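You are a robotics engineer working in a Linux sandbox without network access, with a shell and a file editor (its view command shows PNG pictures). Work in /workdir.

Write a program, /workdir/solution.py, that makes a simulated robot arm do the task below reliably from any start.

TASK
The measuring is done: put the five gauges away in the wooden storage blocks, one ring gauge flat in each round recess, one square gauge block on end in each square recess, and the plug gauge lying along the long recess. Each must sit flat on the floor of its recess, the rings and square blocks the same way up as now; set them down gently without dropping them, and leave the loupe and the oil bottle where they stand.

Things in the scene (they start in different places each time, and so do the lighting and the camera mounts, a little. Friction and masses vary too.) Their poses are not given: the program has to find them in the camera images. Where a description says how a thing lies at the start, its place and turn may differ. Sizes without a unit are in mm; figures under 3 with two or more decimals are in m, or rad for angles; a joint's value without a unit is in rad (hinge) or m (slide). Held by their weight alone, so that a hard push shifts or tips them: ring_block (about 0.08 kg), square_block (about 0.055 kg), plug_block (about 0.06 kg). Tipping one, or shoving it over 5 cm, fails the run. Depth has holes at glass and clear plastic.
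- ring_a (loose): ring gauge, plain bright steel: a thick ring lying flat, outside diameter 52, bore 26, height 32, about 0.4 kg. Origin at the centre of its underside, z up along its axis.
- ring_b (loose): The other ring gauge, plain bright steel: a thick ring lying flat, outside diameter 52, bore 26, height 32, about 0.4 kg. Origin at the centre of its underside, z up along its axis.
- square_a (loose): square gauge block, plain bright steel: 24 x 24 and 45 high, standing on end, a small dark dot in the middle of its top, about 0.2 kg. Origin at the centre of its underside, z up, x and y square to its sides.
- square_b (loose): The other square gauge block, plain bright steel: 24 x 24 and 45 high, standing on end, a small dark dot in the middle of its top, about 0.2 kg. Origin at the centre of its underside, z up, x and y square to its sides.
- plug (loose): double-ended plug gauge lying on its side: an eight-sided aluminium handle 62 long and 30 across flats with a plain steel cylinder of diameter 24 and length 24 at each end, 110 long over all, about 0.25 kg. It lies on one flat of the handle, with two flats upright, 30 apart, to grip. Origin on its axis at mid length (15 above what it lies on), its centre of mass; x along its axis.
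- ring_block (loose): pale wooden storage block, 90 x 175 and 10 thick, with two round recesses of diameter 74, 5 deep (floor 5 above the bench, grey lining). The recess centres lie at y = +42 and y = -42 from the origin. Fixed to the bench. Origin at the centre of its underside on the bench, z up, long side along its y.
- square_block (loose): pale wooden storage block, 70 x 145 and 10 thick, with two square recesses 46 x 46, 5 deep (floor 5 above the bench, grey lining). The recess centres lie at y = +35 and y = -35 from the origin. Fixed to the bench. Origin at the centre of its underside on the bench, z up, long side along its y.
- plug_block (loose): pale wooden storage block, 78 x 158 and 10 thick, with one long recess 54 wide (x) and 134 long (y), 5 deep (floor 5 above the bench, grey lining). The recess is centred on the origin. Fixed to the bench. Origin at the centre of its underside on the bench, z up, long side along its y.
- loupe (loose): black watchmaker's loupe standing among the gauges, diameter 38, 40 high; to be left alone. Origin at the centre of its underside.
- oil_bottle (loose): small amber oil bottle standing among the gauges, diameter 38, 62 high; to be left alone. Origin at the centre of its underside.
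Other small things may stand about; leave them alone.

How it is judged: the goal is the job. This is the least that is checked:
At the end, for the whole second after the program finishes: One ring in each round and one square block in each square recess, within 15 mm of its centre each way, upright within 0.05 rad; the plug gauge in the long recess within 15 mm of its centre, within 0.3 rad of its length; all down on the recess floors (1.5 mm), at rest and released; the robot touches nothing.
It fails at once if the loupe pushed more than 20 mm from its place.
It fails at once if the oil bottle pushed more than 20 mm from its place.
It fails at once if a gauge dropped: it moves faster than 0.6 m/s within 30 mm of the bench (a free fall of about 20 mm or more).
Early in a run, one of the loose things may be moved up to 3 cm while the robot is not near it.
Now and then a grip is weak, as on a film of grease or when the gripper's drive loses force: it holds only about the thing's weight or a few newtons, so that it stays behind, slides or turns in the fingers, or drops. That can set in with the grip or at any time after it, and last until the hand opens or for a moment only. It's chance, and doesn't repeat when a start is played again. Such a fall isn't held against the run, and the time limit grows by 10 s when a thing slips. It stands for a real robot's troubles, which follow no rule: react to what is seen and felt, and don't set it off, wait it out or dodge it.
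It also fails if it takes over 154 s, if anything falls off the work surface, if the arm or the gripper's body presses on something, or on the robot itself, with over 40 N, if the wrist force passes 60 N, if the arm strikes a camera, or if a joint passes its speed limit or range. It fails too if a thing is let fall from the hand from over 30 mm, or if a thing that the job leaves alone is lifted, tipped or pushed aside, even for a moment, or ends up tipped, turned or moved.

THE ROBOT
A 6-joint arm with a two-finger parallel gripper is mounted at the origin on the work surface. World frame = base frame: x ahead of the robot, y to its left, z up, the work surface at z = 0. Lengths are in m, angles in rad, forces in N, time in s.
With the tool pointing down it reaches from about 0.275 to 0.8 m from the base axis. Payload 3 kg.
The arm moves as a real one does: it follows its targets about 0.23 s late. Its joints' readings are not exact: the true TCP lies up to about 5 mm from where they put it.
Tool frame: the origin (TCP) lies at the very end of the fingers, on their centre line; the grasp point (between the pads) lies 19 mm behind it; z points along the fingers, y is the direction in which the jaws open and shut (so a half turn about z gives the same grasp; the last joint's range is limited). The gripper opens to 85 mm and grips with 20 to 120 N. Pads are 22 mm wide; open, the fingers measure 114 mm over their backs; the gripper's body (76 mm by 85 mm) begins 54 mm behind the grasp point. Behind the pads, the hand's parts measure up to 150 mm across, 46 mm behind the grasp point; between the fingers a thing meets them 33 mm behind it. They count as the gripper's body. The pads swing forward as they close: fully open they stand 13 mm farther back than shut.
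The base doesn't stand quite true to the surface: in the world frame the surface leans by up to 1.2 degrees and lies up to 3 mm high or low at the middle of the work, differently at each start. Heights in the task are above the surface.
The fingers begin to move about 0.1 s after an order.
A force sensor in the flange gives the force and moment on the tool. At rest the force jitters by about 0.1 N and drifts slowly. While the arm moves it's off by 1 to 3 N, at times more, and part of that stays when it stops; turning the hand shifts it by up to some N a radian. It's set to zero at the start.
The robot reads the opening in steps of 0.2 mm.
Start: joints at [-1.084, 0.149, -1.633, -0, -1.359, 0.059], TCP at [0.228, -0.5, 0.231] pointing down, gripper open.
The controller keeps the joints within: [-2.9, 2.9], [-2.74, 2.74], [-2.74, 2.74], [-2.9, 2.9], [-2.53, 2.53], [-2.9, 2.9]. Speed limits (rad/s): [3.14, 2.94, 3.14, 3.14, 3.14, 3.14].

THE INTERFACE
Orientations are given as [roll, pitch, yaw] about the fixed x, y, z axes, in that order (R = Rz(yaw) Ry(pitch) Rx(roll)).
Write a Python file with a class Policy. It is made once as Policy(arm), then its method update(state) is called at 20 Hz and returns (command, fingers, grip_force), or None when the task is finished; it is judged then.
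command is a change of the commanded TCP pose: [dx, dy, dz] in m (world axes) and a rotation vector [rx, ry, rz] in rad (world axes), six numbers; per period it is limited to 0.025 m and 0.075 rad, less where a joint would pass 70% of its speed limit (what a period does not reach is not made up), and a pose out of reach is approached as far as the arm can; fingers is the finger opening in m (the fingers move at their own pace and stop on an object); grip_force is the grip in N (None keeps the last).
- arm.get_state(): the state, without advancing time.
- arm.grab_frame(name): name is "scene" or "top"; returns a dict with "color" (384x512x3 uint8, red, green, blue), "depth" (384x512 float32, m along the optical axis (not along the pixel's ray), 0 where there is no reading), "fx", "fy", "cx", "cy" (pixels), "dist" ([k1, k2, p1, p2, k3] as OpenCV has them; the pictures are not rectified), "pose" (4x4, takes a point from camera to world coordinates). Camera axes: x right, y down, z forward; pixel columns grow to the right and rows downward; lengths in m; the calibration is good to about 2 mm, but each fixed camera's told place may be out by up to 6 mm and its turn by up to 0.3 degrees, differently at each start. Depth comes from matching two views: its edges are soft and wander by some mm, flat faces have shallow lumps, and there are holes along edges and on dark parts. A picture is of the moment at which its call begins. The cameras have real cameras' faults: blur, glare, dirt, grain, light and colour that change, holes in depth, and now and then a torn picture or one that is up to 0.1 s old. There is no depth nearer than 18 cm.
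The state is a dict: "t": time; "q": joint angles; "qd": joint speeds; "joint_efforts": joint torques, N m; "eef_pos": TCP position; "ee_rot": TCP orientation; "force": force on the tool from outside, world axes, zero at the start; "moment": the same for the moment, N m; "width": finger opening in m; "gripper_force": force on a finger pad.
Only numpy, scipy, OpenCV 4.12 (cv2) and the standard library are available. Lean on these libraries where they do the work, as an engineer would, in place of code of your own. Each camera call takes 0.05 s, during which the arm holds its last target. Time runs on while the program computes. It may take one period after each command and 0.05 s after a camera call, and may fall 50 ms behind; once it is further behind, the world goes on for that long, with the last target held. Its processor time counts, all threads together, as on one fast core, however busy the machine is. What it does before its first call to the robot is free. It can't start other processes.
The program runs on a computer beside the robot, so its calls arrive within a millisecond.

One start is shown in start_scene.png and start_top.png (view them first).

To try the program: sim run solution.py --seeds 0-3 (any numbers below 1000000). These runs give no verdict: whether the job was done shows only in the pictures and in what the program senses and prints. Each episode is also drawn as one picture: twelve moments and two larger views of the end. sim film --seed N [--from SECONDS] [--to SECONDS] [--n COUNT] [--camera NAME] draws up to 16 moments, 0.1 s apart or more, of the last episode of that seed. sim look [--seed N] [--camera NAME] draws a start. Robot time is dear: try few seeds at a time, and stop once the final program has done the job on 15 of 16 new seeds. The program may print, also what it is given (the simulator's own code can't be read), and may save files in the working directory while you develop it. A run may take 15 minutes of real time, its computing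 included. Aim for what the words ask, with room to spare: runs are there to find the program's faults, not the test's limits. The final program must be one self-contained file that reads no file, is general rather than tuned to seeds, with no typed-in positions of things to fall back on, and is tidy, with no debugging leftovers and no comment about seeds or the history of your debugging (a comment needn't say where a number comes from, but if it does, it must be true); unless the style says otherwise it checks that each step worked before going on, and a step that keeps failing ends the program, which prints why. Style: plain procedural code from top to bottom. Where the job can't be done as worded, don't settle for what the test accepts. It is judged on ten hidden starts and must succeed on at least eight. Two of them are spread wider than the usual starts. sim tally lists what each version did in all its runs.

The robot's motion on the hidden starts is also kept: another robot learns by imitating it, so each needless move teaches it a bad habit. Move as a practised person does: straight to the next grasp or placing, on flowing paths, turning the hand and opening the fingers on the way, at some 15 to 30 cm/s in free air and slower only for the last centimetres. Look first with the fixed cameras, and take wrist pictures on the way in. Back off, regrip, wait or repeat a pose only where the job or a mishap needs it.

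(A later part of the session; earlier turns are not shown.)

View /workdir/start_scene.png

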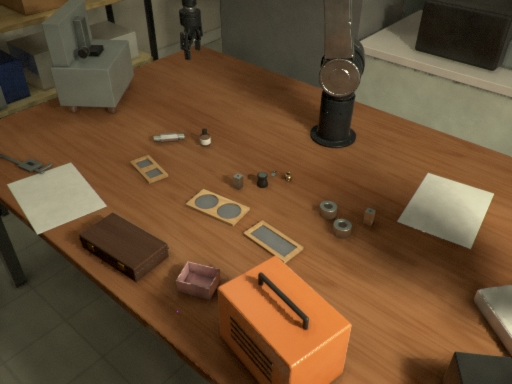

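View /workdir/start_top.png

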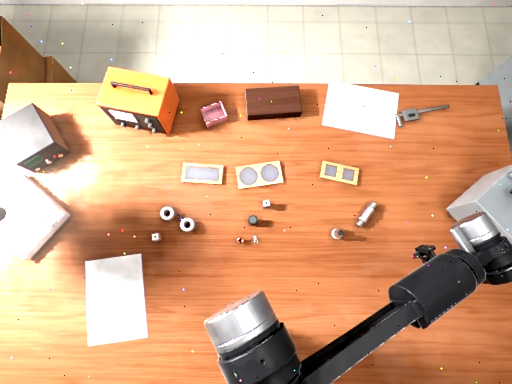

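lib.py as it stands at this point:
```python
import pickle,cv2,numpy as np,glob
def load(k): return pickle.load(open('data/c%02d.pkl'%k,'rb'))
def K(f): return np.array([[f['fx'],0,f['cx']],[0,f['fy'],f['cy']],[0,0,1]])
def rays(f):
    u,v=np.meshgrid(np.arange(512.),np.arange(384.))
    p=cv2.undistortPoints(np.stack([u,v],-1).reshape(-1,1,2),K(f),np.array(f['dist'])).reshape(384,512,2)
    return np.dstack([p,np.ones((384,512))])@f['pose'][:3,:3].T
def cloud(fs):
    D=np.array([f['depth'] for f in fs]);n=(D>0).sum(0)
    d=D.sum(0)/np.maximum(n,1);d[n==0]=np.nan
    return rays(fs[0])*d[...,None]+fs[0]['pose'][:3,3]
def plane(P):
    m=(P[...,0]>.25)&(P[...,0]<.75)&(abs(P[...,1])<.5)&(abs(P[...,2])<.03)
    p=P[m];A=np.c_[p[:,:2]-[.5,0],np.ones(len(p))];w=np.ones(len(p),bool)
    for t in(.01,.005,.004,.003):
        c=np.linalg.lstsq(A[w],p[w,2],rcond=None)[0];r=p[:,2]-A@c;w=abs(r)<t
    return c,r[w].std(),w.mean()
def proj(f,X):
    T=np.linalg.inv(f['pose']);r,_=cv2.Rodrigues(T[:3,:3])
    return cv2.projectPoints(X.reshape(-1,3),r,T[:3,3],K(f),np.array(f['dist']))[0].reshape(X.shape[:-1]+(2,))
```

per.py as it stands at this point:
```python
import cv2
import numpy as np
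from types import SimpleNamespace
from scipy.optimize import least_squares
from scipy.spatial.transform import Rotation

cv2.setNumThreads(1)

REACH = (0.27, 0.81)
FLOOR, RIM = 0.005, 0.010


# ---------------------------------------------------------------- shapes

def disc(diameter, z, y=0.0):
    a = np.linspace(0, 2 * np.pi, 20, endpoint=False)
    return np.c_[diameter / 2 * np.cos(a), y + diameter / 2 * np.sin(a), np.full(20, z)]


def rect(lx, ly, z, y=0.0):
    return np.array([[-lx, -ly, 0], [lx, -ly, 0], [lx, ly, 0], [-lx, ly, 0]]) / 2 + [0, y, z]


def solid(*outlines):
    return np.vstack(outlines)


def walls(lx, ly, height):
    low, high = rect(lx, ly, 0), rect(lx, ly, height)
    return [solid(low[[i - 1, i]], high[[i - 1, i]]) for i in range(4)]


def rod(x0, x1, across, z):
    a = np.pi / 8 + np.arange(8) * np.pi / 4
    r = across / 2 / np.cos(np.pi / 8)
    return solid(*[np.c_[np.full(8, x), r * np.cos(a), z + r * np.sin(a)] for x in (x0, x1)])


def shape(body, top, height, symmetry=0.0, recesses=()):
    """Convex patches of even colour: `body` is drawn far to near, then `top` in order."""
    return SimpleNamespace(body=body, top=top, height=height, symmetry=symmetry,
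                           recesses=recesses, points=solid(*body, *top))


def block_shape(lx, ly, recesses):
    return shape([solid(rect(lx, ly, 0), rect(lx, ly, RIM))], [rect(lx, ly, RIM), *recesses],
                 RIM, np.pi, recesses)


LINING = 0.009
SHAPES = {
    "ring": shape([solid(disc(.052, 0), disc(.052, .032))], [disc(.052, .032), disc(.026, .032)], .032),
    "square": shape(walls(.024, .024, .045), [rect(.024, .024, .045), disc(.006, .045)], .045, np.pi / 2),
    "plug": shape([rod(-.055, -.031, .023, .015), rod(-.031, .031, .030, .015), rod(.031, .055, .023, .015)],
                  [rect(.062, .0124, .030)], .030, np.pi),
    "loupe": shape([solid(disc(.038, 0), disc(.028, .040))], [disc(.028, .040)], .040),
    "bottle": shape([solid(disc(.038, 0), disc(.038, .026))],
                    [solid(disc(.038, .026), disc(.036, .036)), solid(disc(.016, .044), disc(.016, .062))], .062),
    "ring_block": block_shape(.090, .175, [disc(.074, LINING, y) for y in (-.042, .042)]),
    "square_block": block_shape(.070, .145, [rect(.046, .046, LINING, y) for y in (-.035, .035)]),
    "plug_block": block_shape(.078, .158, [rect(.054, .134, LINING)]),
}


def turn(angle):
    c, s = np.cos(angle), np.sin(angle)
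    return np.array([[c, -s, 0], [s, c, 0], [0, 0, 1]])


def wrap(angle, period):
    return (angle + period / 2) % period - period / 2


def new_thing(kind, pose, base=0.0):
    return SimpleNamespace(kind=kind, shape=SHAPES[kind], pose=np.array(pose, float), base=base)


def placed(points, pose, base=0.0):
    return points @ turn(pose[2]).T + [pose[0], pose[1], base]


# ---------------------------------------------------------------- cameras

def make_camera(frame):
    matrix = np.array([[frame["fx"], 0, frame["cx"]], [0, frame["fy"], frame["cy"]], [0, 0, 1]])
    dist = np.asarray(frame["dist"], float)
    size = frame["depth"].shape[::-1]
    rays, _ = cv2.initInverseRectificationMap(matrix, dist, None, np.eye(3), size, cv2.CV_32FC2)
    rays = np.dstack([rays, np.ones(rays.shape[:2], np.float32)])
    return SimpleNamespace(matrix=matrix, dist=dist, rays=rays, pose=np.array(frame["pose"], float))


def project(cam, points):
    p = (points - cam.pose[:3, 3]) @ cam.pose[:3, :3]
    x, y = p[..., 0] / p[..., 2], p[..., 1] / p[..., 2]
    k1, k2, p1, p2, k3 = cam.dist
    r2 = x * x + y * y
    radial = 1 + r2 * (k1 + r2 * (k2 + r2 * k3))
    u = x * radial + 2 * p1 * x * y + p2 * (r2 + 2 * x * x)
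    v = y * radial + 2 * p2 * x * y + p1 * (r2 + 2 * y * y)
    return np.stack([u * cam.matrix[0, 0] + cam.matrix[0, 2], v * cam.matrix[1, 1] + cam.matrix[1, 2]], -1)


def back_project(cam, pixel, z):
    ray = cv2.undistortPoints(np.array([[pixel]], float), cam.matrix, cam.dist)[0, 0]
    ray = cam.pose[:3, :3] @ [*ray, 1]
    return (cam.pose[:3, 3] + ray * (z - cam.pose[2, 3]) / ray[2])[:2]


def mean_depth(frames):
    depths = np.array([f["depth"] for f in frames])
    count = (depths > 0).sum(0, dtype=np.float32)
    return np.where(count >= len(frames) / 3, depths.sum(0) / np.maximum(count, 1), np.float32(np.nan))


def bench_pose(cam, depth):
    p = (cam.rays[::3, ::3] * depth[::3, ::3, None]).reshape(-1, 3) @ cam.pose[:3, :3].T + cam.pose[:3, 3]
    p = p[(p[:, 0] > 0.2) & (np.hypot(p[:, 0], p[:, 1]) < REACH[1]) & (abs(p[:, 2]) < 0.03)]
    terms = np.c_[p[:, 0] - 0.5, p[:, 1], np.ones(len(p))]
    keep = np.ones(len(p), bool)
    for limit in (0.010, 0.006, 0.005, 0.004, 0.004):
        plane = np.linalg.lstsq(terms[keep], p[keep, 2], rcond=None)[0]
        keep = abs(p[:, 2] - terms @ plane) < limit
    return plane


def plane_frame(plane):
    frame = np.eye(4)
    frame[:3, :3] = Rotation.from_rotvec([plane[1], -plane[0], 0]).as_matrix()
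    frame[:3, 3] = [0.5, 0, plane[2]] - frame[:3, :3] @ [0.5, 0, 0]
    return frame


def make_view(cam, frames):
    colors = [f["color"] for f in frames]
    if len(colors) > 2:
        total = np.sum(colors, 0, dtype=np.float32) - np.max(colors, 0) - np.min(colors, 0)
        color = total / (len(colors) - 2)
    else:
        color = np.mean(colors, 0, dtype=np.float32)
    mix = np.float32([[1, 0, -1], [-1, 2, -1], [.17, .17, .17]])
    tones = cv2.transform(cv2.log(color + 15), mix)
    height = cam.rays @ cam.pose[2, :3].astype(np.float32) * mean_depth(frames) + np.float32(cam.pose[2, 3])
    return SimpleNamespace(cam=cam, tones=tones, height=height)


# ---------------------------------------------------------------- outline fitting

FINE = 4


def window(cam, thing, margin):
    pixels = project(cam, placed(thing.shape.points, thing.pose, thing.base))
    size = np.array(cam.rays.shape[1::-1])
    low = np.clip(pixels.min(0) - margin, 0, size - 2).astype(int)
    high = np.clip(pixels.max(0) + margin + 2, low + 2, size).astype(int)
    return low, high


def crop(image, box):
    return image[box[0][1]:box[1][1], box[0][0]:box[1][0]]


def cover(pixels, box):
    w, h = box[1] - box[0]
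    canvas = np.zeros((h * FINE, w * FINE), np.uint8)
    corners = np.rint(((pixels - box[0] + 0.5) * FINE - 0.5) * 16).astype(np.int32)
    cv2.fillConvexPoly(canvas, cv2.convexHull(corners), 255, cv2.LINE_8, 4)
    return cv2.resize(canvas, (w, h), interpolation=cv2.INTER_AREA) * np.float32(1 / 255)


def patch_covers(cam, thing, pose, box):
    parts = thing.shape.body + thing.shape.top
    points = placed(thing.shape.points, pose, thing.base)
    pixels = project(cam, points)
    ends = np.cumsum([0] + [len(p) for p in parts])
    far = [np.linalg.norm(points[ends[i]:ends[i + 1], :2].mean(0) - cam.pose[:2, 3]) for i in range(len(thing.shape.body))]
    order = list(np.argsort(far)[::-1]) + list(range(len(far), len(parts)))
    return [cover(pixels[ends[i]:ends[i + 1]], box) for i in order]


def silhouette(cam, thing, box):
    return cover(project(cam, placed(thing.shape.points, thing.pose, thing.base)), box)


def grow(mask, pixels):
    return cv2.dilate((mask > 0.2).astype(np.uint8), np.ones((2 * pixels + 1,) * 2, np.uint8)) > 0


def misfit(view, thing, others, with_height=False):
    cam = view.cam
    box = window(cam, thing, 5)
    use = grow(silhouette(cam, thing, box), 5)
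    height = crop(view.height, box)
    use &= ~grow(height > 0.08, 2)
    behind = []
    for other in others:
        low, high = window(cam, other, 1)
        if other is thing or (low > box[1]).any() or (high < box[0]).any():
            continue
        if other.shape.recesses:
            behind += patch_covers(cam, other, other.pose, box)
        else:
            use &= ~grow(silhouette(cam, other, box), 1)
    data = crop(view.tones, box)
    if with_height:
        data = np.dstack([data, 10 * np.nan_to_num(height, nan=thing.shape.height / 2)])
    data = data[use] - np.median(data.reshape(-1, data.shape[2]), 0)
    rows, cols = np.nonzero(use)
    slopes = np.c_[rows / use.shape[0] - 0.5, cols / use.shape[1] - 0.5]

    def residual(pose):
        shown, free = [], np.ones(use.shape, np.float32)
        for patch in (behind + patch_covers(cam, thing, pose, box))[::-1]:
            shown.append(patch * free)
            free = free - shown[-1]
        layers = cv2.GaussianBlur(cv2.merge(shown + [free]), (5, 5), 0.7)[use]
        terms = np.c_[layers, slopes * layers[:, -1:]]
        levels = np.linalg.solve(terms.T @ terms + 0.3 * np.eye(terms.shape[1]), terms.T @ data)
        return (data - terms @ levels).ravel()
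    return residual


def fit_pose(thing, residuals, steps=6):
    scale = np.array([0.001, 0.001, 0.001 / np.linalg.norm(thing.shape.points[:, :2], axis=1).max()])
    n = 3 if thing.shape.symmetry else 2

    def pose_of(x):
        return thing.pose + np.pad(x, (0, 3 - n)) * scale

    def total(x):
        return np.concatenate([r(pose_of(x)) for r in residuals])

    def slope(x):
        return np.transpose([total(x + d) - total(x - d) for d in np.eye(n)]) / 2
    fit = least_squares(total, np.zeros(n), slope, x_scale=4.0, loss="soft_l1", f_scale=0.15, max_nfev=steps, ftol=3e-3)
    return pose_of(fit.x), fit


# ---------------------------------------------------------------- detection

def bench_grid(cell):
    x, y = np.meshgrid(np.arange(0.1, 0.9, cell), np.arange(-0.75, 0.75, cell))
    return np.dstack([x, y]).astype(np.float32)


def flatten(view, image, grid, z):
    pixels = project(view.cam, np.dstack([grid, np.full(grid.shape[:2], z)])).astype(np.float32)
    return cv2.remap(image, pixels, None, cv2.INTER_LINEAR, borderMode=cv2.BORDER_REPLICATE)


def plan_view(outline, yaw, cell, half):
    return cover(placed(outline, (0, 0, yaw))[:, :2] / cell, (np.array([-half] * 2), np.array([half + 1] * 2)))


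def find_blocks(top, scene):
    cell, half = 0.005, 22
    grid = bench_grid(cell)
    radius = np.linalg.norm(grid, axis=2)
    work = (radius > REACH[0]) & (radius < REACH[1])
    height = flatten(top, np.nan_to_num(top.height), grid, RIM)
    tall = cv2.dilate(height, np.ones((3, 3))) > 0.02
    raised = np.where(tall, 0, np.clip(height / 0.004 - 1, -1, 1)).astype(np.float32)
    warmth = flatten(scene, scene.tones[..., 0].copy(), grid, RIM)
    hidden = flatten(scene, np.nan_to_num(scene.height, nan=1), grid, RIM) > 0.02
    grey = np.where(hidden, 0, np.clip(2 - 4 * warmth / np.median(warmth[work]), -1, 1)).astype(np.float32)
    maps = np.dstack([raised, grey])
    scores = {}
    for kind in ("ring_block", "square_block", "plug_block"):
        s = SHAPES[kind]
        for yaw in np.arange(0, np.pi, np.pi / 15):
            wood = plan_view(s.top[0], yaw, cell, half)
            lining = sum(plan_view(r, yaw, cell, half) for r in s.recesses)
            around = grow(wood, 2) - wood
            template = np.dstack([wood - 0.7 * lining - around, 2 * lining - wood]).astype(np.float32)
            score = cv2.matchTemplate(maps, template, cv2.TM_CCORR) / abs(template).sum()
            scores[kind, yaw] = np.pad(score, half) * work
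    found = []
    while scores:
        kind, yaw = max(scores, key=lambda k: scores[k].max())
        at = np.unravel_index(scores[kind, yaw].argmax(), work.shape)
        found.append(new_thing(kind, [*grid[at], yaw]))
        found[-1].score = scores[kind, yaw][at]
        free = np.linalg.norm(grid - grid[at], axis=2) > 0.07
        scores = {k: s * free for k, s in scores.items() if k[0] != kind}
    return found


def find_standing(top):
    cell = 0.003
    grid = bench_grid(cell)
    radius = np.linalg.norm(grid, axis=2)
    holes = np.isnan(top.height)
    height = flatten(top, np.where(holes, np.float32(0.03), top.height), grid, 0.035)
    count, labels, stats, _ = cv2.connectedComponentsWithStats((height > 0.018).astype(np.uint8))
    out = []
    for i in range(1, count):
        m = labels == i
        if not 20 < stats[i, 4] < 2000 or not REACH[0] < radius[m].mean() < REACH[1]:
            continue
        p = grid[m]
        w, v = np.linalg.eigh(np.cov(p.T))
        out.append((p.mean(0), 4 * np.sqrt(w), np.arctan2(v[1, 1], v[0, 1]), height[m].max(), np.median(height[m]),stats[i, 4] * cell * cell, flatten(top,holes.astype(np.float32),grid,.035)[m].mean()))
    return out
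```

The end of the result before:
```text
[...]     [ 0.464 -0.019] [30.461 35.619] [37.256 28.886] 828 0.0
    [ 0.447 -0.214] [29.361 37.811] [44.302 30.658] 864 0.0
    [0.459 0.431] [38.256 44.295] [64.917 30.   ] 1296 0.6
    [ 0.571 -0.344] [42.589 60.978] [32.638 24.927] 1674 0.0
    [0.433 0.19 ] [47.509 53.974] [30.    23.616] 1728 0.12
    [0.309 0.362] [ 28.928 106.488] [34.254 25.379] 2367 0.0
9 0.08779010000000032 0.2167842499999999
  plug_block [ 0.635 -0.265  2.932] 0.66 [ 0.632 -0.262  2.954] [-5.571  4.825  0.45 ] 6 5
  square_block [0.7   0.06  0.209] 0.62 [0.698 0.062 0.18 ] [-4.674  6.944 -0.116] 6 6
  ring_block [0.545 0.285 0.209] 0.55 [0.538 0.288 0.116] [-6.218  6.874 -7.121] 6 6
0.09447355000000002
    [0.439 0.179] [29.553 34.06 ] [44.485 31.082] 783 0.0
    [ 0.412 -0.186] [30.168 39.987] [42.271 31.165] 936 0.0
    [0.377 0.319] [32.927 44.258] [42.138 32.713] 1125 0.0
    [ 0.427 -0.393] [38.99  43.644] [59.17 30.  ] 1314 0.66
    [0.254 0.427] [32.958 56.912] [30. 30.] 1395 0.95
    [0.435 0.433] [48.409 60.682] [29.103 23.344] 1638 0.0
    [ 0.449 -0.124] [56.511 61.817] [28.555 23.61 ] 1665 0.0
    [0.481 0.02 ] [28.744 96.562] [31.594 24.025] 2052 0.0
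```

```bash
cd /workdir; python3 - <<'E'
s=open('per.py').read()
s=s[:s.index('def find_standing')]
s+='''def relief(kind, yaw, cell, half):
    s = SHAPES[kind]
    height = np.max([plan_view(p, yaw, cell, half) * p[:, 2].max() for p in s.body + s.top], 0)
    if kind == "ring":
        height -= 0.8 * s.height * plan_view(s.top[-1], yaw, cell, half)
    return cv2.GaussianBlur(height.astype(np.float32), (0, 0), 0.004 / cell)


def find_standing(top, scene):
    cell, z = 0.004, 0.035
    grid = bench_grid(cell)
    radius = np.linalg.norm(grid, axis=2)
    height = flatten(top, np.nan_to_num(top.height, nan=0.03), grid, z)
    seen = cv2.dilate(flatten(scene, np.nan_to_num(scene.height, nan=1), grid, 0.02), np.ones((5, 5))) > 0.015
    work = (radius > REACH[0]) & (radius < REACH[1]) & seen
    scores = {}
    for kind in ("ring", "plug", "square", "loupe", "bottle"):
        half = 17 if kind == "plug" else 10
        for yaw in np.arange(0, np.pi, np.pi / 15) if kind == "plug" else [0.0]:
            template = relief(kind, yaw, cell, half)
            mask = grow(template / 0.02, 1).astype(np.float32)
            error = (cv2.matchTemplate(height ** 2, mask, cv2.TM_CCORR)
                     - 2 * cv2.matchTemplate(height, template, cv2.TM_CCORR))
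            scores[kind, yaw] = np.pad(-error / (template ** 2).sum(), half) * work
    wanted = {"ring": 2, "plug": 1, "post": 3, "bottle": 1}
    group = lambda k: "post" if k in ("square", "loupe") else k
    found = []
    while scores:
        kind, yaw = max(scores, key=lambda k: scores[k].max())
        at = np.unravel_index(scores[kind, yaw].argmax(), work.shape)
        xy = back_project(top.cam, project(top.cam, np.append(grid[at], z)), 0.85 * SHAPES[kind].height)
        found.append(new_thing(kind, [*xy, yaw]))
        found[-1].score = scores[kind, yaw][at]
        found[-1].all = {k[0]: round(float(max(s[at[0]-2:at[0]+3,at[1]-2:at[1]+3].max() for kk, s in scores.items() if kk[0]==k[0])),2) for k in scores}
        wanted[group(kind)] -= 1
        local = (grid - grid[at]) @ turn(yaw)[:2, :2]
        local[..., 0] = np.maximum(abs(local[..., 0]) - (0.04 if kind == "plug" else 0), 0)
        free = np.linalg.norm(local, axis=2) > (0.036 if kind == "ring" else 0.026)
        scores = {k: s * free for k, s in scores.items() if wanted[group(k[0])]}
    return found
'''
open('per.py','w').write(s)
E
cat > t2.py <<'E'
from per import *
import lib,time
np.set_printoptions(precision=3,suppress=True,linewidth=150)
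def draw(v,t,pose,img,S=8):
    c=v.cam;p=project(c,np.array([*pose[:2],t.shape.height/2])).astype(int);r=22 if t.kind=='plug' else 14
    im=cv2.resize(img[p[1]-r:p[1]+r,p[0]-r:p[0]+r],(224,224),interpolation=cv2.INTER_CUBIC);S=224/2/r
    for part in t.shape.top+(t.shape.body if t.kind=='plug' else [t.shape.points]):
        q=(project(c,placed(part,pose))-(p-r)+.5)*S-.5
        cv2.polylines(im,[cv2.convexHull(q.astype(np.int32))],True,(0,255,0),1)
    return im
rows=[]
for k in range(10):
    d=lib.load(k);V={};t=time.process_time()
    for n in('top','scene'):
        c=make_camera(d[n][0]);pl=bench_pose(c,mean_depth(d[n]));c.pose=np.linalg.inv(plane_frame(pl))@c.pose
        V[n]=make_view(c,d[n])
    B=find_blocks(V['top'],V['scene'])
    A=[];C=[]
    for b in B:
        a,f=fit_pose(b,[misfit(V['scene'],b,B)]);c,g=fit_pose(b,[misfit(V['top'],b,B,True)]);b.pose=c;A.append(a);C.append(c)
    sh=np.mean(np.array(C)-A,0)[:2];V['scene'].cam.pose[:2,3]+=sh
    t1=time.process_time();T=find_standing(V['top'],V['scene']);print(k,time.process_time()-t1)
    posts=[t for t in T if t.kind in('square','loupe')]
    for t in posts:
        t.br=[]
        for v in V.values():
            box=window(v.cam,t,1);m=silhouette(v.cam,t,box)>.5;t.br.append(np.median(crop(v.tones,box)[m][:,2]))
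    posts.sort(key=lambda t:sum(t.br))
    for t,kk in zip(posts,('loupe','square','square')):t.kind=kk;t.shape=SHAPES[kk]
    r1=[];r2=[]
    for t in sorted(T,key=lambda t:t.kind):
        res={}
        for n in V:
            r=misfit(V[n],t,T+B,n=='top');p0=t.pose.copy()
            if t.kind=='square':
                o=[]
                for y in(0,.52,1.05):
                    t.pose[2]=y;o.append(fit_pose(t,[r]))
                res[n]=min(o,key=lambda o:o[1].cost)[0];t.pose=p0
            else:res[n]=fit_pose(t,[r])[0]
        dd=res['scene']-res['top']
        print('  %-7s'%t.kind,res['top'],(res['top']-t.pose)[:2]*1000,dd[:2]*1000,round(np.degrees(wrap(dd[2],np.pi/2)),1),round(t.score,2),t.all,np.array(getattr(t,'br',[])))
        if t.kind!='bottle':
          r1.append(draw(V['top'],t,res['top'],np.mean([f['color'] for f in d['top']],0).astype(np.uint8)))
          r2.append(draw(V['scene'],t,res['scene'],np.mean([f['color'] for f in d['scene']],0).astype(np.uint8)))
    rows.append(np.hstack(r1+r2))
cv2.imwrite('f.png',cv2.resize(np.vstack(rows)[...,::-1],None,fx=.75,fy=.75,interpolation=cv2.INTER_AREA))
E
OMP_NUM_THREADS=1 python3 t2.py
```

View /workdir/f.png

```text
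0 0.061045469999999824
  bottle  [ 0.452 -0.021  0.   ] [3.334 0.267] [-8.854 -7.674] 0.0 0.93 {'square': 0.66, 'loupe': 0.91, 'bottle': 0.93} []
  loupe   [ 0.369 -0.272  0.   ] [ 0.489 -1.927] [-3.669 -3.274] 0.0 0.94 {'ring': 0.44, 'square': 0.8, 'loupe': 0.94, 'bottle': 0.94} [2.42  2.079]
  plug    [ 0.55  -0.417  1.006] [3.112 0.151] [-2.64 -4.38] 0.9 0.96 {'ring': 0.53, 'plug': 0.96, 'square': 0.63, 'loupe': 0.75, 'bottle': 0.74} []
  ring    [0.345 0.357 0.   ] [0.005 0.632] [-2.133  2.769] 0.0 0.94 {'ring': 0.94, 'square': 0.5, 'loupe': 0.53, 'bottle': 0.52} []
  ring    [0.407 0.302 0.   ] [ 1.985 -1.62 ] [-1.107  2.491] 0.0 0.93 {'ring': 0.93, 'square': 0.58, 'loupe': 0.65, 'bottle': 0.6} []
  square  [ 0.456 -0.217  0.642] [0.697 0.142] [-2.514 -1.154] -5.6 0.93 {'square': 0.93, 'loupe': 0.84, 'bottle': 0.88} [2.686 2.292]
  square  [0.481 0.049 0.724] [ 1.295 -0.899] [-1.407  0.836] -11.3 0.92 {'square': 0.92, 'loupe': 0.88} [2.83  2.306]
1 0.060907510000000054
  bottle  [ 0.536 -0.027  0.   ] [ 4.846 -2.179] [6.528 4.599] 0.0 0.94 {'ring': 0.42, 'plug': 0.56, 'square': 0.87, 'loupe': 0.93, 'bottle': 0.94} []
  loupe   [ 0.389 -0.321  0.   ] [ 1.103 -2.991] [-3.631 -6.936] 0.0 0.9 {'square': 0.82, 'loupe': 0.9} [2.293 2.1  ]
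  plug    [ 0.346 -0.246  1.143] [0.982 2.319] [-2.743 -1.755] -0.5 0.93 {'ring': 0.52, 'plug': 0.93, 'square': 0.69, 'loupe': 0.73} []
  ring    [0.326 0.353 0.   ] [1.108 0.77 ] [-2.024  2.063] 0.0 0.93 {'ring': 0.93, 'square': 0.52, 'loupe': 0.61} []
  ring    [ 0.388 -0.408  0.   ] [3.384 0.9  ] [-2.256 -4.232] 0.0 0.92 {'ring': 0.92, 'square': 0.54, 'loupe': 0.61} []
  square  [0.448 0.25  0.352] [-4.38  -3.725] [-2.404 -0.205] -1.0 0.93 {'ring': 0.41, 'square': 0.9, 'loupe': 0.93} [2.655 2.363]
  square  [0.503 0.374 0.078] [-1.064  0.08 ] [-5.966 -0.904] -26.3 0.91 {'square': 0.61, 'loupe': 0.91} [2.574 2.492]
2 0.06167838000000003
  bottle  [0.404 0.363 0.   ] [1.954 6.034] [7.162 1.722] 0.0 0.95 {'ring': 0.46, 'square': 0.86, 'loupe': 0.94, 'bottle': 0.95} []
  loupe   [0.409 0.143 0.   ] [1.061 0.86 ] [ 0.434 -1.638] 0.0 0.9 {'square': 0.88, 'loupe': 0.9} [2.299 2.134]
  plug    [ 0.583 -0.34   2.478] [-0.112  0.539] [-6.59  -5.886] 0.9 0.97 {'ring': 0.49, 'plug': 0.97, 'square': 0.56, 'loupe': 0.74, 'bottle': 0.73} []
  ring    [0.558 0.022 0.   ] [ 0.39 -0.28] [ 1.338 -0.673] 0.0 0.94 {'ring': 0.94, 'square': 0.51, 'loupe': 0.63} []
  ring    [ 0.408 -0.276  0.   ] [-1.308  0.052] [ 1.379 -0.775] 0.0 0.92 {'ring': 0.92, 'square': 0.5, 'loupe': 0.62} []
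  square  [0.499 0.418 0.799] [-0.622  0.638] [1.711 0.216] 0.3 0.91 {'square': 0.91, 'loupe': 0.9} [2.402 2.224]
  square  [ 0.38  -0.182  0.031] [0.192 0.434] [-3.415 -5.274] -7.1 0.88 {'square': 0.6, 'loupe': 0.88} [2.617 2.512]
3 0.05646021999999995
  bottle  [ 0.394 -0.114  0.   ] [ 3.922 -2.619] [-8.451 -6.332] 0.0 0.92 {'ring': 0.08, 'square': 0.6, 'loupe': 0.9, 'bottle': 0.92} []
  loupe   [ 0.445 -0.405  0.   ] [ 1.266 -0.355] [1.391 2.31 ] 0.0 0.86 {'square': 0.86, 'loupe': 0.83} [2.145 2.083]
  plug    [0.414 0.307 1.218] [0.476 2.8  ] [ -2.942 -10.749] -0.8 0.94 {'ring': 0.4, 'plug': 0.94, 'square': 0.63, 'loupe': 0.66, 'bottle': 0.69} []
  ring    [ 0.507 -0.012  0.   ] [1.527 2.731] [2.123 0.329] 0.0 0.92 {'ring': 0.92, 'square': 0.54, 'loupe': 0.59, 'bottle': 0.58} []
  ring    [ 0.384 -0.28   0.   ] [3.027 0.021] [3.88  3.474] 0.0 0.9 {'ring': 0.9, 'square': 0.61, 'loupe': 0.68} []
  square  [0.537 0.135 1.219] [ 1.908 -3.174] [2.771 1.393] 10.2 0.94 {'ring': 0.31, 'square': 0.94, 'loupe': 0.86, 'bottle': 0.88} [2.475 2.283]
  square  [ 0.482  0.295 -0.478] [ 2.34  -6.497] [ 2.49  -0.174] 2.2 0.91 {'ring': 0.39, 'square': 0.91, 'loupe': 0.86} [2.514 2.307]
4 0.059805660000000316
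  bottle  [ 0.398 -0.155  0.   ] [ 4.349 -3.402] [-8.543 -9.001] 0.0 0.91 {'ring': 0.02, 'plug': 0.29, 'square': 0.56, 'loupe': 0.89, 'bottle': 0.91} []
  loupe   [0.45  0.038 0.   ] [-1.845 -0.212] [-1.265 -3.402] 0.0 0.88 {'square': 0.87, 'loupe': 0.88} [2.287 2.169]
  plug    [0.531 0.245 0.754] [8.376 9.254] [-10.189 -11.456] 0.3 0.88 {'plug': 0.88, 'square': 0.64, 'loupe': 0.72} []
  ring    [0.575 0.388 0.   ] [ 0.305 -0.635] [-2.969 -2.358] 0.0 0.94 {'ring': 0.94, 'plug': 0.6, 'square': 0.62, 'loupe': 0.67, 'bottle': 0.65} []
  ring    [0.321 0.39  0.   ] [0.074 1.114] [-2.098 -4.506] 0.0 0.91 {'ring': 0.91, 'plug': 0.55, 'square': 0.55, 'loupe': 0.65} []
  square  [ 0.413 -0.338  0.766] [ 1.309 -1.011] [ 3.313 -6.587] 28.7 0.94 {'ring': 0.33, 'plug': 0.45, 'square': 0.94, 'loupe': 0.88, 'bottle': 0.9} [2.424 2.277]
  square  [ 0.379 -0.386  0.495] [-1.236  0.53 ] [ 3.295 -1.195] -14.0 0.89 {'plug': 0.53, 'square': 0.87, 'loupe': 0.89} [2.316 2.251]
5 0.04665705000000031
  bottle  [0.351 0.101 0.   ] [0.331 0.263] [-8.214 -6.433] 0.0 0.94 {'ring': 0.13, 'square': 0.69, 'loupe': 0.9, 'bottle': 0.94} []
  loupe   [ 0.429 -0.441  0.   ] [ 1.129 -2.69 ] [ 1.47  -2.325] 0.0 0.89 {'ring': 0.52, 'square': 0.83, 'loupe': 0.89} [2.393 2.018]
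  plug    [0.432 0.454 0.814] [2.369 4.611] [-4.854 -2.358] -0.8 0.96 {'ring': 0.54, 'plug': 0.96, 'square': 0.61, 'loupe': 0.72, 'bottle': 0.71} []
  ring    [ 0.372 -0.288  0.   ] [ 2.81  -0.159] [2.397 0.245] 0.0 0.93 {'ring': 0.93, 'square': 0.6, 'loupe': 0.63} []
  ring    [0.46  0.113 0.   ] [2.298 2.379] [0.535 0.362] 0.0 0.89 {'ring': 0.89} []
  square  [0.386 0.2   0.533] [2.054 2.47 ] [0.38  0.193] -2.4 0.95 {'ring': 0.29, 'square': 0.95, 'loupe': 0.84, 'bottle': 0.87} [2.683 2.232]
  square  [ 0.494 -0.24  -0.264] [ 2.422 -2.69 ] [ 1.917 -0.641] -4.6 0.91 {'ring': 0.35, 'square': 0.91, 'loupe': 0.88} [2.566 2.104]
6 0.05711757999999989
  bottle  [0.31  0.283 0.   ] [2.294 5.117] [-4.23  -5.661] 0.0 0.94 {'ring': 0.38, 'plug': 0.52, 'square': 0.85, 'loupe': 0.94, 'bottle': 0.94} []
  loupe   [0.479 0.395 0.   ] [2.451 4.282] [-14.792 -12.121] 0.0 0.87 {'ring': 0.3, 'square': 0.6, 'loupe': 0.87} [2.536 2.423]
  plug    [ 0.431 -0.26   0.693] [1.389 0.074] [ 0.045 -0.606] -0.9 0.93 {'ring': 0.57, 'plug': 0.93, 'square': 0.58, 'loupe': 0.78} []
  ring    [0.544 0.079 0.   ] [ 2.281 -3.017] [0.477 0.021] 0.0 0.92 {'ring': 0.92, 'square': 0.65, 'loupe': 0.62} []
  ring    [ 0.371 -0.47   0.   ] [-1.478 -0.594] [1.149 3.029] 0.0 0.85 {'ring': 0.85} []
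  square  [0.515 0.212 0.075] [ 3.896 -1.579] [-0.507  0.857] 1.7 0.94 {'ring': 0.32, 'plug': 0.43, 'square': 0.94, 'loupe': 0.76, 'bottle': 0.8} [2.605 2.359]
  square  [ 0.431 -0.108  0.733] [3.436 1.647] [0.228 0.136] 0.8 0.89 {'ring': 0.28, 'square': 0.89, 'loupe': 0.74} [2.653 2.352]
7 0.06431428999999955
  bottle  [ 0.479 -0.384  0.   ] [ 3.026 -4.14 ] [-0.967 -3.329] 0.0 0.93 {'ring': 0.36, 'plug': 0.49, 'square': 0.85, 'loupe': 0.92, 'bottle': 0.93} []
  loupe   [ 0.453 -0.032  0.   ] [1.39  1.965] [-0.295 -0.609] 0.0 0.85 {'square': 0.85, 'loupe': 0.83} [2.371 2.118]
  plug    [0.38  0.239 0.741] [-1.17   3.027] [ 2.63  -4.102] -0.6 0.89 {'plug': 0.89, 'square': 0.65, 'loupe': 0.68} []
  ring    [0.455 0.065 0.   ] [ 1.023 -1.025] [2.325 0.174] 0.0 0.91 {'ring': 0.91, 'plug': 0.57, 'square': 0.66, 'loupe': 0.7} []
  ring    [ 0.456 -0.264  0.   ] [-1.553 -0.624] [0.76  3.126] 0.0 0.91 {'ring': 0.91, 'plug': 0.59, 'square': 0.48, 'loupe': 0.57} []
  square  [ 0.416 -0.137  0.099] [0.277 0.743] [-3.797 -5.015] -29.7 0.9 {'plug': 0.44, 'square': 0.66, 'loupe': 0.9} [2.534 2.412]
  square  [0.455 0.501 1.043] [-0.08  -4.063] [ 4.406 -1.448] 1.6 0.88 {'square': 0.88, 'loupe': 0.86} [2.384 2.229]
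8 0.04878058999999979
  bottle  [ 0.448 -0.215  0.   ] [ 2.637 -5.185] [8.599 8.382] 0.0 0.93 {'ring': 0.38, 'square': 0.91, 'loupe': 0.91, 'bottle': 0.93} []
  loupe   [ 0.465 -0.019  0.   ] [ 1.434 -1.506] [-1.025 -2.328] 0.0 0.91 {'ring': 0.41, 'square': 0.91, 'loupe': 0.89} [2.38  2.244]
  plug    [0.306 0.369 1.356] [-1.984  4.221] [-4.489 -4.644] 0.8 0.95 {'ring': 0.45, 'plug': 0.95, 'square': 0.64, 'loupe': 0.72, 'bottle': 0.74} []
  ring    [0.437 0.19  0.   ] [ 3.859 -1.431] [-0.05  -0.457] 0.0 0.87 {'ring': 0.87, 'square': 0.72, 'loupe': 0.73} []
  ring    [ 0.576 -0.345  0.   ] [ 2.079 -0.177] [ 1.017 -0.851] 0.0 0.83 {'ring': 0.83} []
  square  [ 0.301 -0.362 -0.1  ] [ 1.081 -1.133] [ 0.321 -4.268] 5.4 0.95 {'ring': 0.28, 'plug': 0.38, 'square': 0.95, 'loupe': 0.77, 'bottle': 0.81} [2.476 2.449]
  square  [0.457 0.43  0.3  ] [-3.157  0.145] [-5.334 -0.732] 40.6 0.85 {'ring': 0.18, 'square': 0.53, 'loupe': 0.85} [2.406 2.462]
9 0.06533364000000041
  bottle  [ 0.413 -0.186  0.   ] [ 3.842 -3.066] [9.693 9.027] 0.0 0.95 {'ring': 0.46, 'plug': 0.54, 'square': 0.87, 'loupe': 0.94, 'bottle': 0.95} []
  loupe   [0.378 0.32  0.   ] [1.41  1.587] [-2.018 -1.765] 0.0 0.94 {'ring': 0.45, 'plug': 0.57, 'square': 0.75, 'loupe': 0.94} [2.598 2.2  ]
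  plug    [0.482 0.017 1.222] [ 0.207 -0.872] [-1.484 -3.476] -0.4 0.93 {'ring': 0.59, 'plug': 0.93, 'square': 0.68, 'loupe': 0.73} []
  ring    [ 0.449 -0.125  0.   ] [-0.448 -1.875] [ 0.279 -2.123] 0.0 0.93 {'ring': 0.93, 'square': 0.54, 'loupe': 0.57} []
  ring    [0.436 0.435 0.   ] [-1.723  1.847] [1.027 0.714] 0.0 0.92 {'ring': 0.92, 'square': 0.59, 'loupe': 0.64} []
  square  [0.437 0.176 0.679] [-2.408 -2.017] [ 0.293 -1.492] 8.1 0.94 {'ring': 0.35, 'plug': 0.49, 'square': 0.94, 'loupe': 0.91} [2.855 2.299]
  square  [ 0.427 -0.392 -0.102] [-0.764  2.718] [-2.876 -8.322] 14.4 0.88 {'square': 0.63, 'loupe': 0.88} [2.755 2.417]
```

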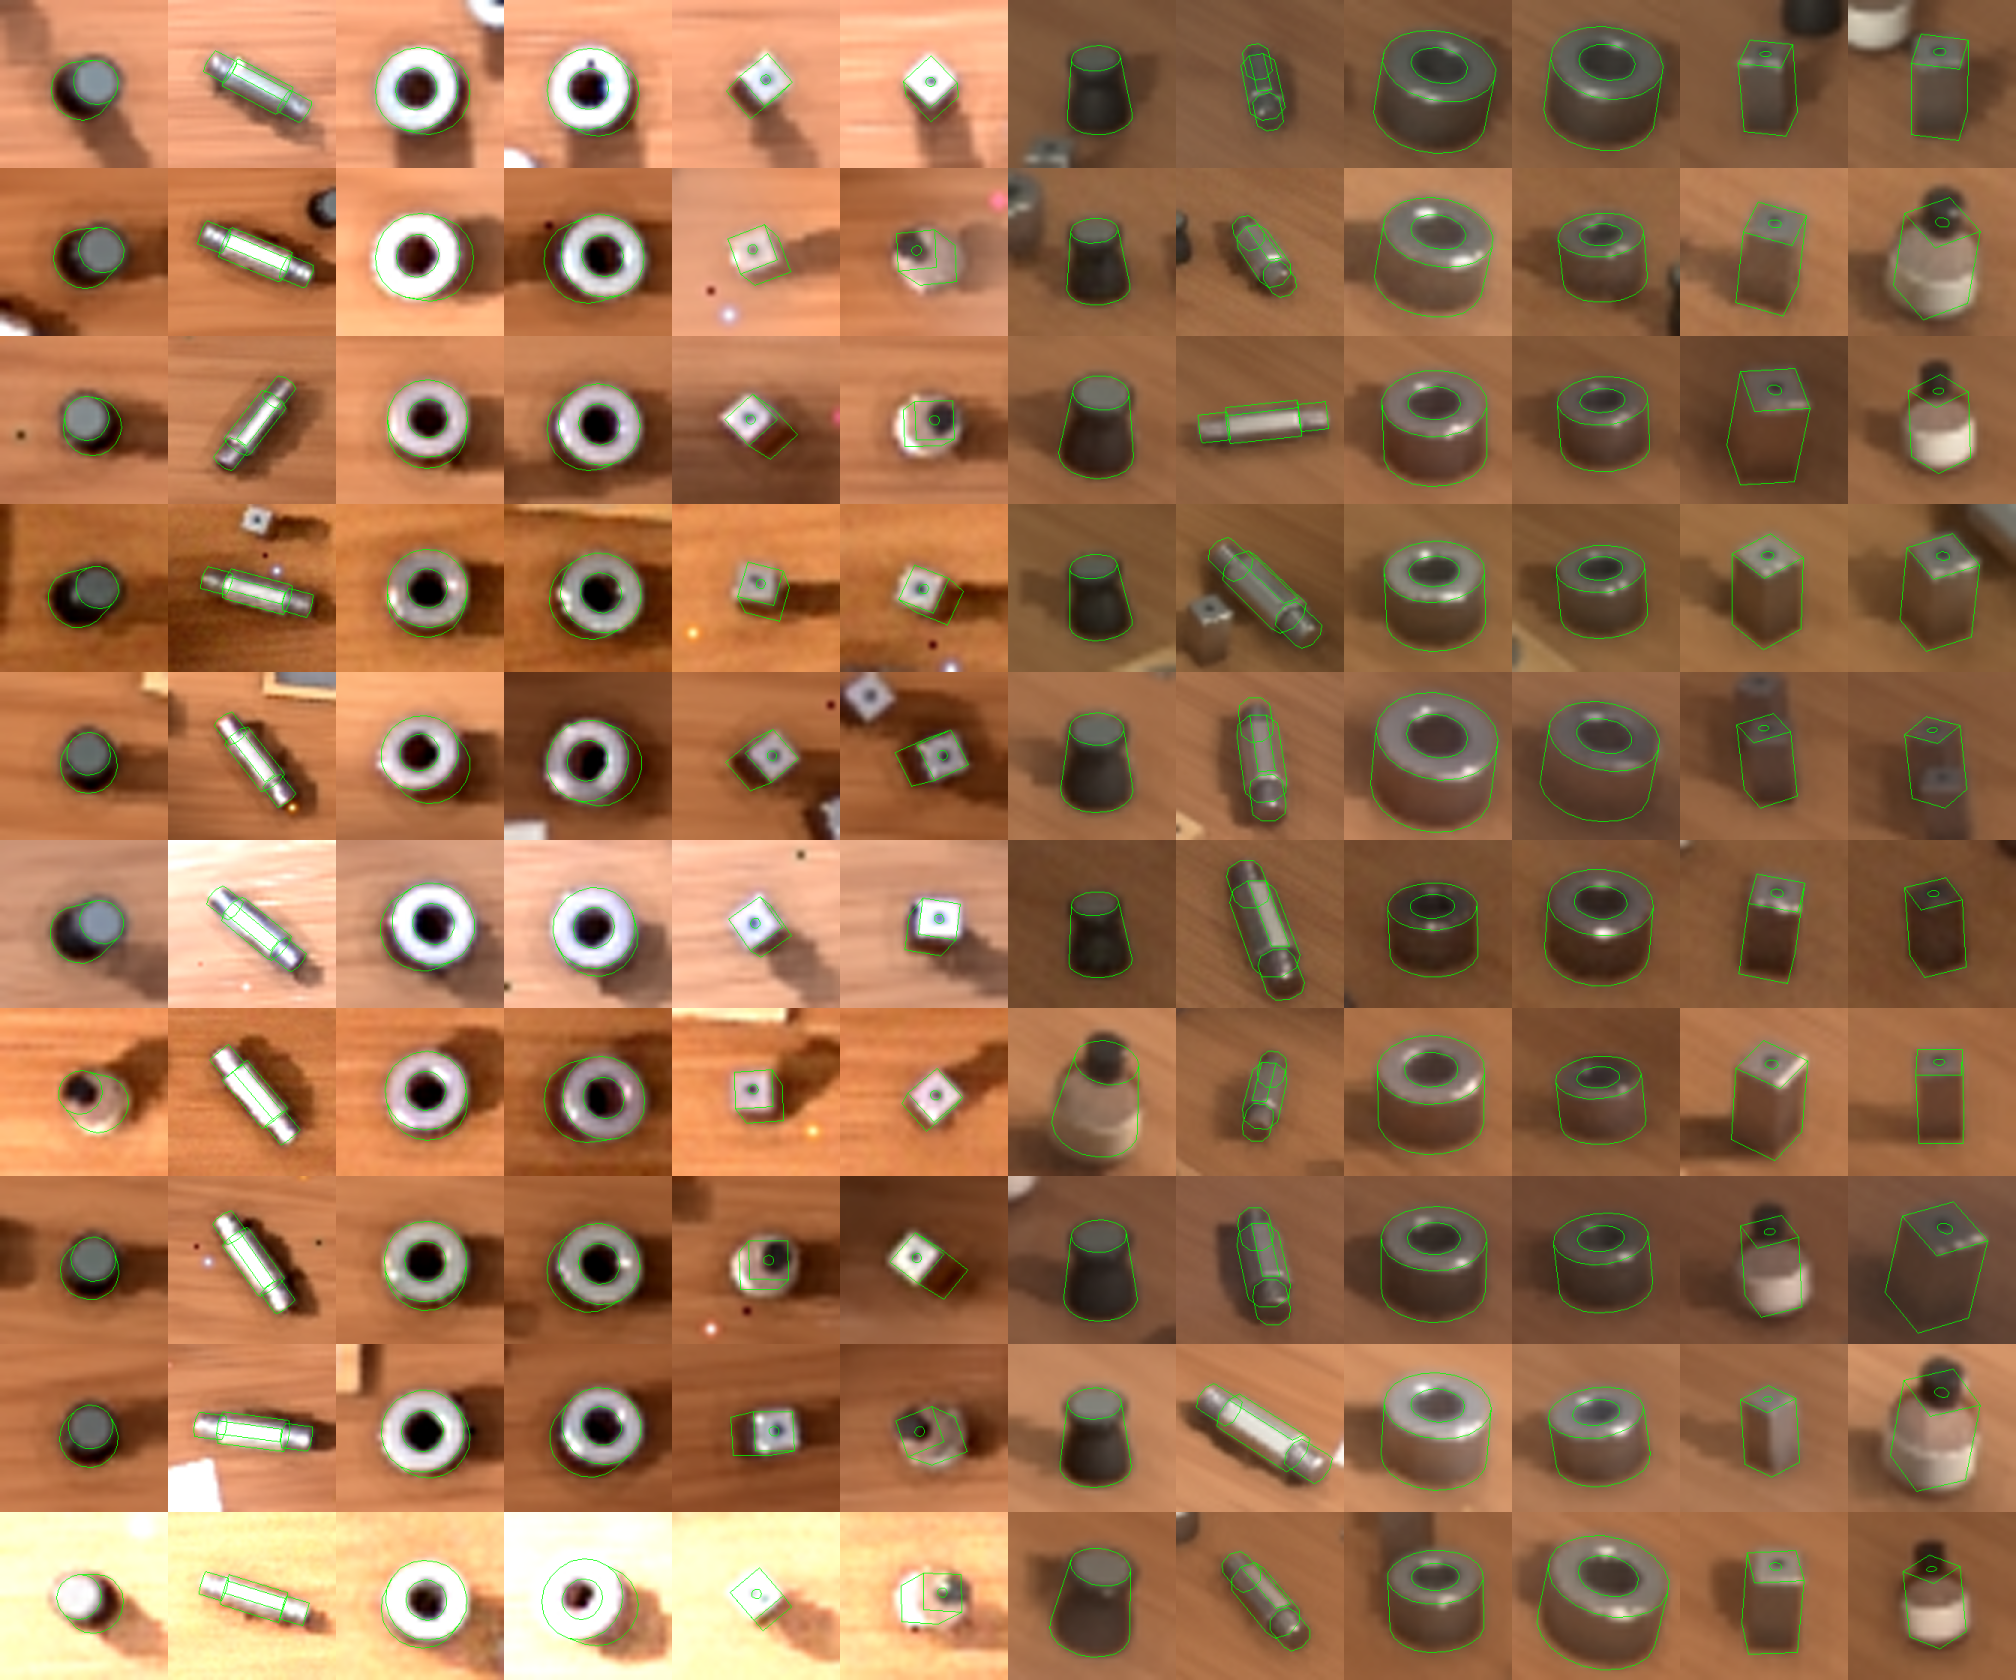

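```bash
cd /workdir; python3 - <<'E'
s=open('per.py').read()
s=s.replace('''for kind in ("ring", "plug", "square", "loupe", "bottle"):''','''for kind in ("ring", "plug", "square", "loupe"):''')
s=s.replace('''"post": 3, "bottle": 1}''','''"post": 4}''')
s=s.replace('''        found[-1].all =''','''        found[-1].peak = height[at[0]-3:at[0]+4,at[1]-3:at[1]+4].max()
        #found[-1].all =''')
s=s.replace('''    "plug": shape([rod(-.055, -.031, .023, .015), rod(-.031, .031, .030, .015), rod(.031, .055, .023, .015)],
                  [rect(.062, .0124, .030)], .030, np.pi),''','''    "plug": shape([rod(-.055, -.031, .023, .015), rod(-.031, .031, .030, .015), rod(.031, .055, .023, .015)],
                  [solid(rect(.062, .030, .0212), rect(.062, .0124, .030)), rect(.062, .0124, .030)], .030, np.pi),''')
s=s.replace("[.17, .17, .17]","[P['b']]*3").replace("FINE = 4","FINE = 4\nP=dict(b=.17,f=.15,h=10,blur=.7,off=15,steps=6)")
s=s.replace("f_scale=0.15","f_scale=P['f']").replace("10 * np.nan","P['h'] * np.nan").replace("(5, 5), 0.7","(5, 5), P['blur']").replace("color + 15","color + P['off']").replace("max_nfev=steps","max_nfev=P['steps']")
open('per.py','w').write(s)
E
cat > t3.py <<'E'
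from per import *
import per,lib,time,sys
np.set_printoptions(precision=2,suppress=True,linewidth=150)
P.update(eval('dict(%s)'%sys.argv[1]));vb=len(sys.argv)>2
E={};Y={}
for k in range(10):
    d=lib.load(k);V={}
    for n in('top','scene'):
        c=make_camera(d[n][0]);pl=bench_pose(c,mean_depth(d[n]));c.pose=np.linalg.inv(plane_frame(pl))@c.pose
        V[n]=make_view(c,d[n])
    B=find_blocks(V['top'],V['scene'])
    A=[];C=[]
    for b in B:
        a,f=fit_pose(b,[misfit(V['scene'],b,B)]);c,g=fit_pose(b,[misfit(V['top'],b,B,True)]);b.pose=c;A.append(a);C.append(c)
    sh=np.mean(np.array(C)-A,0)[:2];V['scene'].cam.pose[:2,3]+=sh
    for a in A:a[:2]+=sh
    T=find_standing(V['top'],V['scene'])
    posts=sorted([t for t in T if t.kind in('square','loupe')],key=lambda t:-t.peak)
    for t in posts:
        t.br=[]
        for v in V.values():
            box=window(v.cam,t,1);m=silhouette(v.cam,t,box)>.5;t.br.append(np.median(crop(v.tones,box)[m][:,2])/P['b']/3)
    posts[1:]=sorted(posts[1:],key=lambda t:sum(t.br))
    for t,kk in zip(posts,('bottle','loupe','square','square')):t.kind=kk;t.shape=SHAPES[kk]
    if vb:print([(round(float(t.peak)*1000),np.array(t.br)) for t in posts])
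    for t in T:
        res={}
        for n in V:
            r=misfit(V[n],t,T+B,n=='top');p0=t.pose.copy()
            if t.kind=='square':
                o=[]
                for y in(0,.52,1.05):
                    t.pose[2]=y;o.append(fit_pose(t,[r]))
                res[n]=min(o,key=lambda o:o[1].cost)[0];t.pose=p0
            else:res[n]=fit_pose(t,[r])[0]
            if n=='top':t.pose=res[n].copy()
        A.append(res['scene']);C.append(res['top'])
    A=np.array(A);C=np.array(C);kinds=[t.kind for t in B+T]
    w=np.array([1 if 'ring' in x or 'block' in x else .2 if x=='square' else .01 for x in kinds])
    a=A[:,0]+1j*A[:,1];c=C[:,0]+1j*C[:,1]
    s=np.polyfit(a-.5,c-.5,1,w=w);e=(np.polyval(s,a-.5)+.5-c)*1000
    if vb:print(k,'scale',round(abs(s[0]),4),'rot',round(np.degrees(np.angle(s[0])),2))
    for x,ee,y in zip(kinds,e,A[:,2]-C[:,2]):E.setdefault(x,[]).append(ee);Y.setdefault(x,[]).append(np.degrees(wrap(y,np.pi/2)))
print(sys.argv[1],' | '.join('%s %.1f %.1f'%(x,np.sqrt(np.mean(abs(np.array(E[x]))**2)),max(abs(np.array(E[x])))) for x in sorted(E)),'sqyaw',np.std(Y['square']).round(1),np.abs(Y['square']).max().round(1))
if vb:
  for x in E:print(x,np.mean(E[x]).round(1))
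E
export OMP_NUM_THREADS=1; python3 t3.py b=.17 v; for a in b=.08 b=.3 steps=15 h=0 h=20 blur=1. f=.05 f=.5 off=40 off=5; do echo $a; done | xargs -P4 -n1 python3 t3.py
```

```text
[(60, array([4.98, 4.68], dtype=float32)), (40, array([4.74, 4.08], dtype=float32)), (44, array([5.27, 4.49], dtype=float32)), (38, array([5.55, 4.52], dtype=float32))]
0 scale 0.9915 rot 0.07
[(60, array([5.05, 4.89], dtype=float32)), (31, array([4.5 , 4.12], dtype=float32)), (46, array([5.06, 4.58], dtype=float32)), (42, array([5.21, 4.63], dtype=float32))]
1 scale 0.9921 rot 0.01
[(61, array([5.13, 4.93], dtype=float32)), (31, array([4.51, 4.18], dtype=float32)), (46, array([4.58, 4.3 ], dtype=float32)), (45, array([4.71, 4.36], dtype=float32))]
2 scale 1.0005 rot -0.1
[(59, array([4.68, 4.64], dtype=float32)), (36, array([4.21, 4.08], dtype=float32)), (42, array([4.85, 4.48], dtype=float32)), (45, array([4.93, 4.52], dtype=float32))]
3 scale 1.0117 rot -0.12
[(64, array([4.9 , 4.89], dtype=float32)), (30, array([4.48, 4.25], dtype=float32)), (43, array([4.54, 4.41], dtype=float32)), (43, array([4.75, 4.46], dtype=float32))]
4 scale 1.0041 rot -0.42
[(65, array([5.22, 4.78], dtype=float32)), (31, array([4.69, 3.96], dtype=float32)), (44, array([5.03, 4.13], dtype=float32)), (44, array([5.26, 4.38], dtype=float32))]
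5 scale 0.999 rot -0.25
[(61, array([4.97, 4.75], dtype=float32)), (40, array([4.7 , 4.17], dtype=float32)), (41, array([5.11, 4.63], dtype=float32)), (41, array([5.2 , 4.61], dtype=float32))]
6 scale 1.0054 rot -0.02
[(61, array([4.97, 4.73], dtype=float32)), (45, array([4.38, 4.31], dtype=float32)), (32, array([4.65, 4.15], dtype=float32)), (46, array([4.67, 4.37], dtype=float32))]
7 scale 1.008 rot 0.27
[(64, array([4.72, 4.83], dtype=float32)), (38, array([4.67, 4.4 ], dtype=float32)), (45, array([4.8 , 4.67], dtype=float32)), (42, array([4.86, 4.8 ], dtype=float32))]
8 scale 0.9979 rot -0.08
[(59, array([5.4 , 4.74], dtype=float32)), (42, array([5.09, 4.31], dtype=float32)), (42, array([5.31, 4.5 ], dtype=float32)), (44, array([5.6 , 4.51], dtype=float32))]
9 scale 0.9966 rot -0.0
b=.17 bottle 10.4 14.0 | loupe 3.5 7.3 | plug 3.4 5.4 | plug_block 0.6 0.9 | ring 0.6 1.3 | ring_block 0.7 1.2 | square 2.7 6.7 | square_block 0.8 1.5 sqyaw 14.0 43.0
ring_block (-0.3-0j)
square_block (-0.2-0j)
plug_block (-0.3+0.2j)
plug (-0.8-1.9j)
ring (0.3-0.1j)
loupe (-1.8-2.2j)
square (0.8-0.1j)
bottle (-6.8-5.6j)
b=.3 bottle 10.1 13.9 | loupe 2.9 4.7 | plug 2.9 4.1 | plug_block 0.7 1.2 | ring 0.7 1.5 | ring_block 0.8 1.1 | square 3.0 7.4 | square_block 0.9 1.5 sqyaw 13.9 43.2
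b=.08 bottle 10.4 14.2 | loupe 3.2 7.0 | plug 3.3 4.9 | plug_block 0.9 1.7 | ring 0.8 1.4 | ring_block 0.8 1.2 | square 2.8 8.5 | square_block 0.8 1.6 sqyaw 11.8 44.1
h=0 bottle 10.4 14.4 | loupe 3.5 7.7 | plug 3.3 5.1 | plug_block 0.6 0.9 | ring 0.7 1.4 | ring_block 0.7 1.2 | square 2.7 6.9 | square_block 0.8 1.5 sqyaw 13.3 42.5
steps=15 bottle 11.2 14.7 | loupe 3.5 7.5 | plug 4.0 5.9 | plug_block 0.6 0.9 | ring 0.7 1.3 | ring_block 0.7 1.2 | square 2.8 6.9 | square_block 0.8 1.5 sqyaw 13.5 42.1
h=20 bottle 10.4 13.9 | loupe 3.2 6.1 | plug 3.2 4.5 | plug_block 0.6 1.0 | ring 0.7 1.4 | ring_block 0.8 1.4 | square 2.7 6.9 | square_block 0.8 1.7 sqyaw 13.2 43.6
blur=1. bottle 10.9 14.7 | loupe 3.5 6.9 | plug 4.0 6.0 | plug_block 0.7 0.9 | ring 0.7 1.7 | ring_block 0.6 1.0 | square 3.0 7.4 | square_block 0.9 1.9 sqyaw 13.1 43.3
f=.05 bottle 10.2 13.9 | loupe 3.1 6.6 | plug 3.2 4.9 | plug_block 0.8 1.5 | ring 0.7 1.3 | ring_block 0.7 1.0 | square 2.7 6.7 | square_block 0.9 1.6 sqyaw 13.8 44.1
f=.5 bottle 9.9 13.9 | loupe 3.6 6.6 | plug 3.3 4.7 | plug_block 0.7 1.1 | ring 0.7 1.2 | ring_block 0.8 1.1 | square 2.6 6.5 | square_block 0.8 1.4 sqyaw 13.6 44.1
off=40 bottle 9.9 13.4 | loupe 3.2 5.9 | plug 3.1 4.5 | plug_block 0.7 1.0 | ring 0.7 1.4 | ring_block 0.8 1.2 | square 2.3 5.9 | square_block 0.7 1.2 sqyaw 11.4 41.1
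off=5 bottle 10.6 14.3 | loupe 3.5 7.0 | plug 3.4 5.4 | plug_block 0.8 1.2 | ring 0.8 1.7 | ring_block 0.8 1.1 | square 3.0 6.7 | square_block 0.9 1.7 sqyaw 13.5 40.9
```

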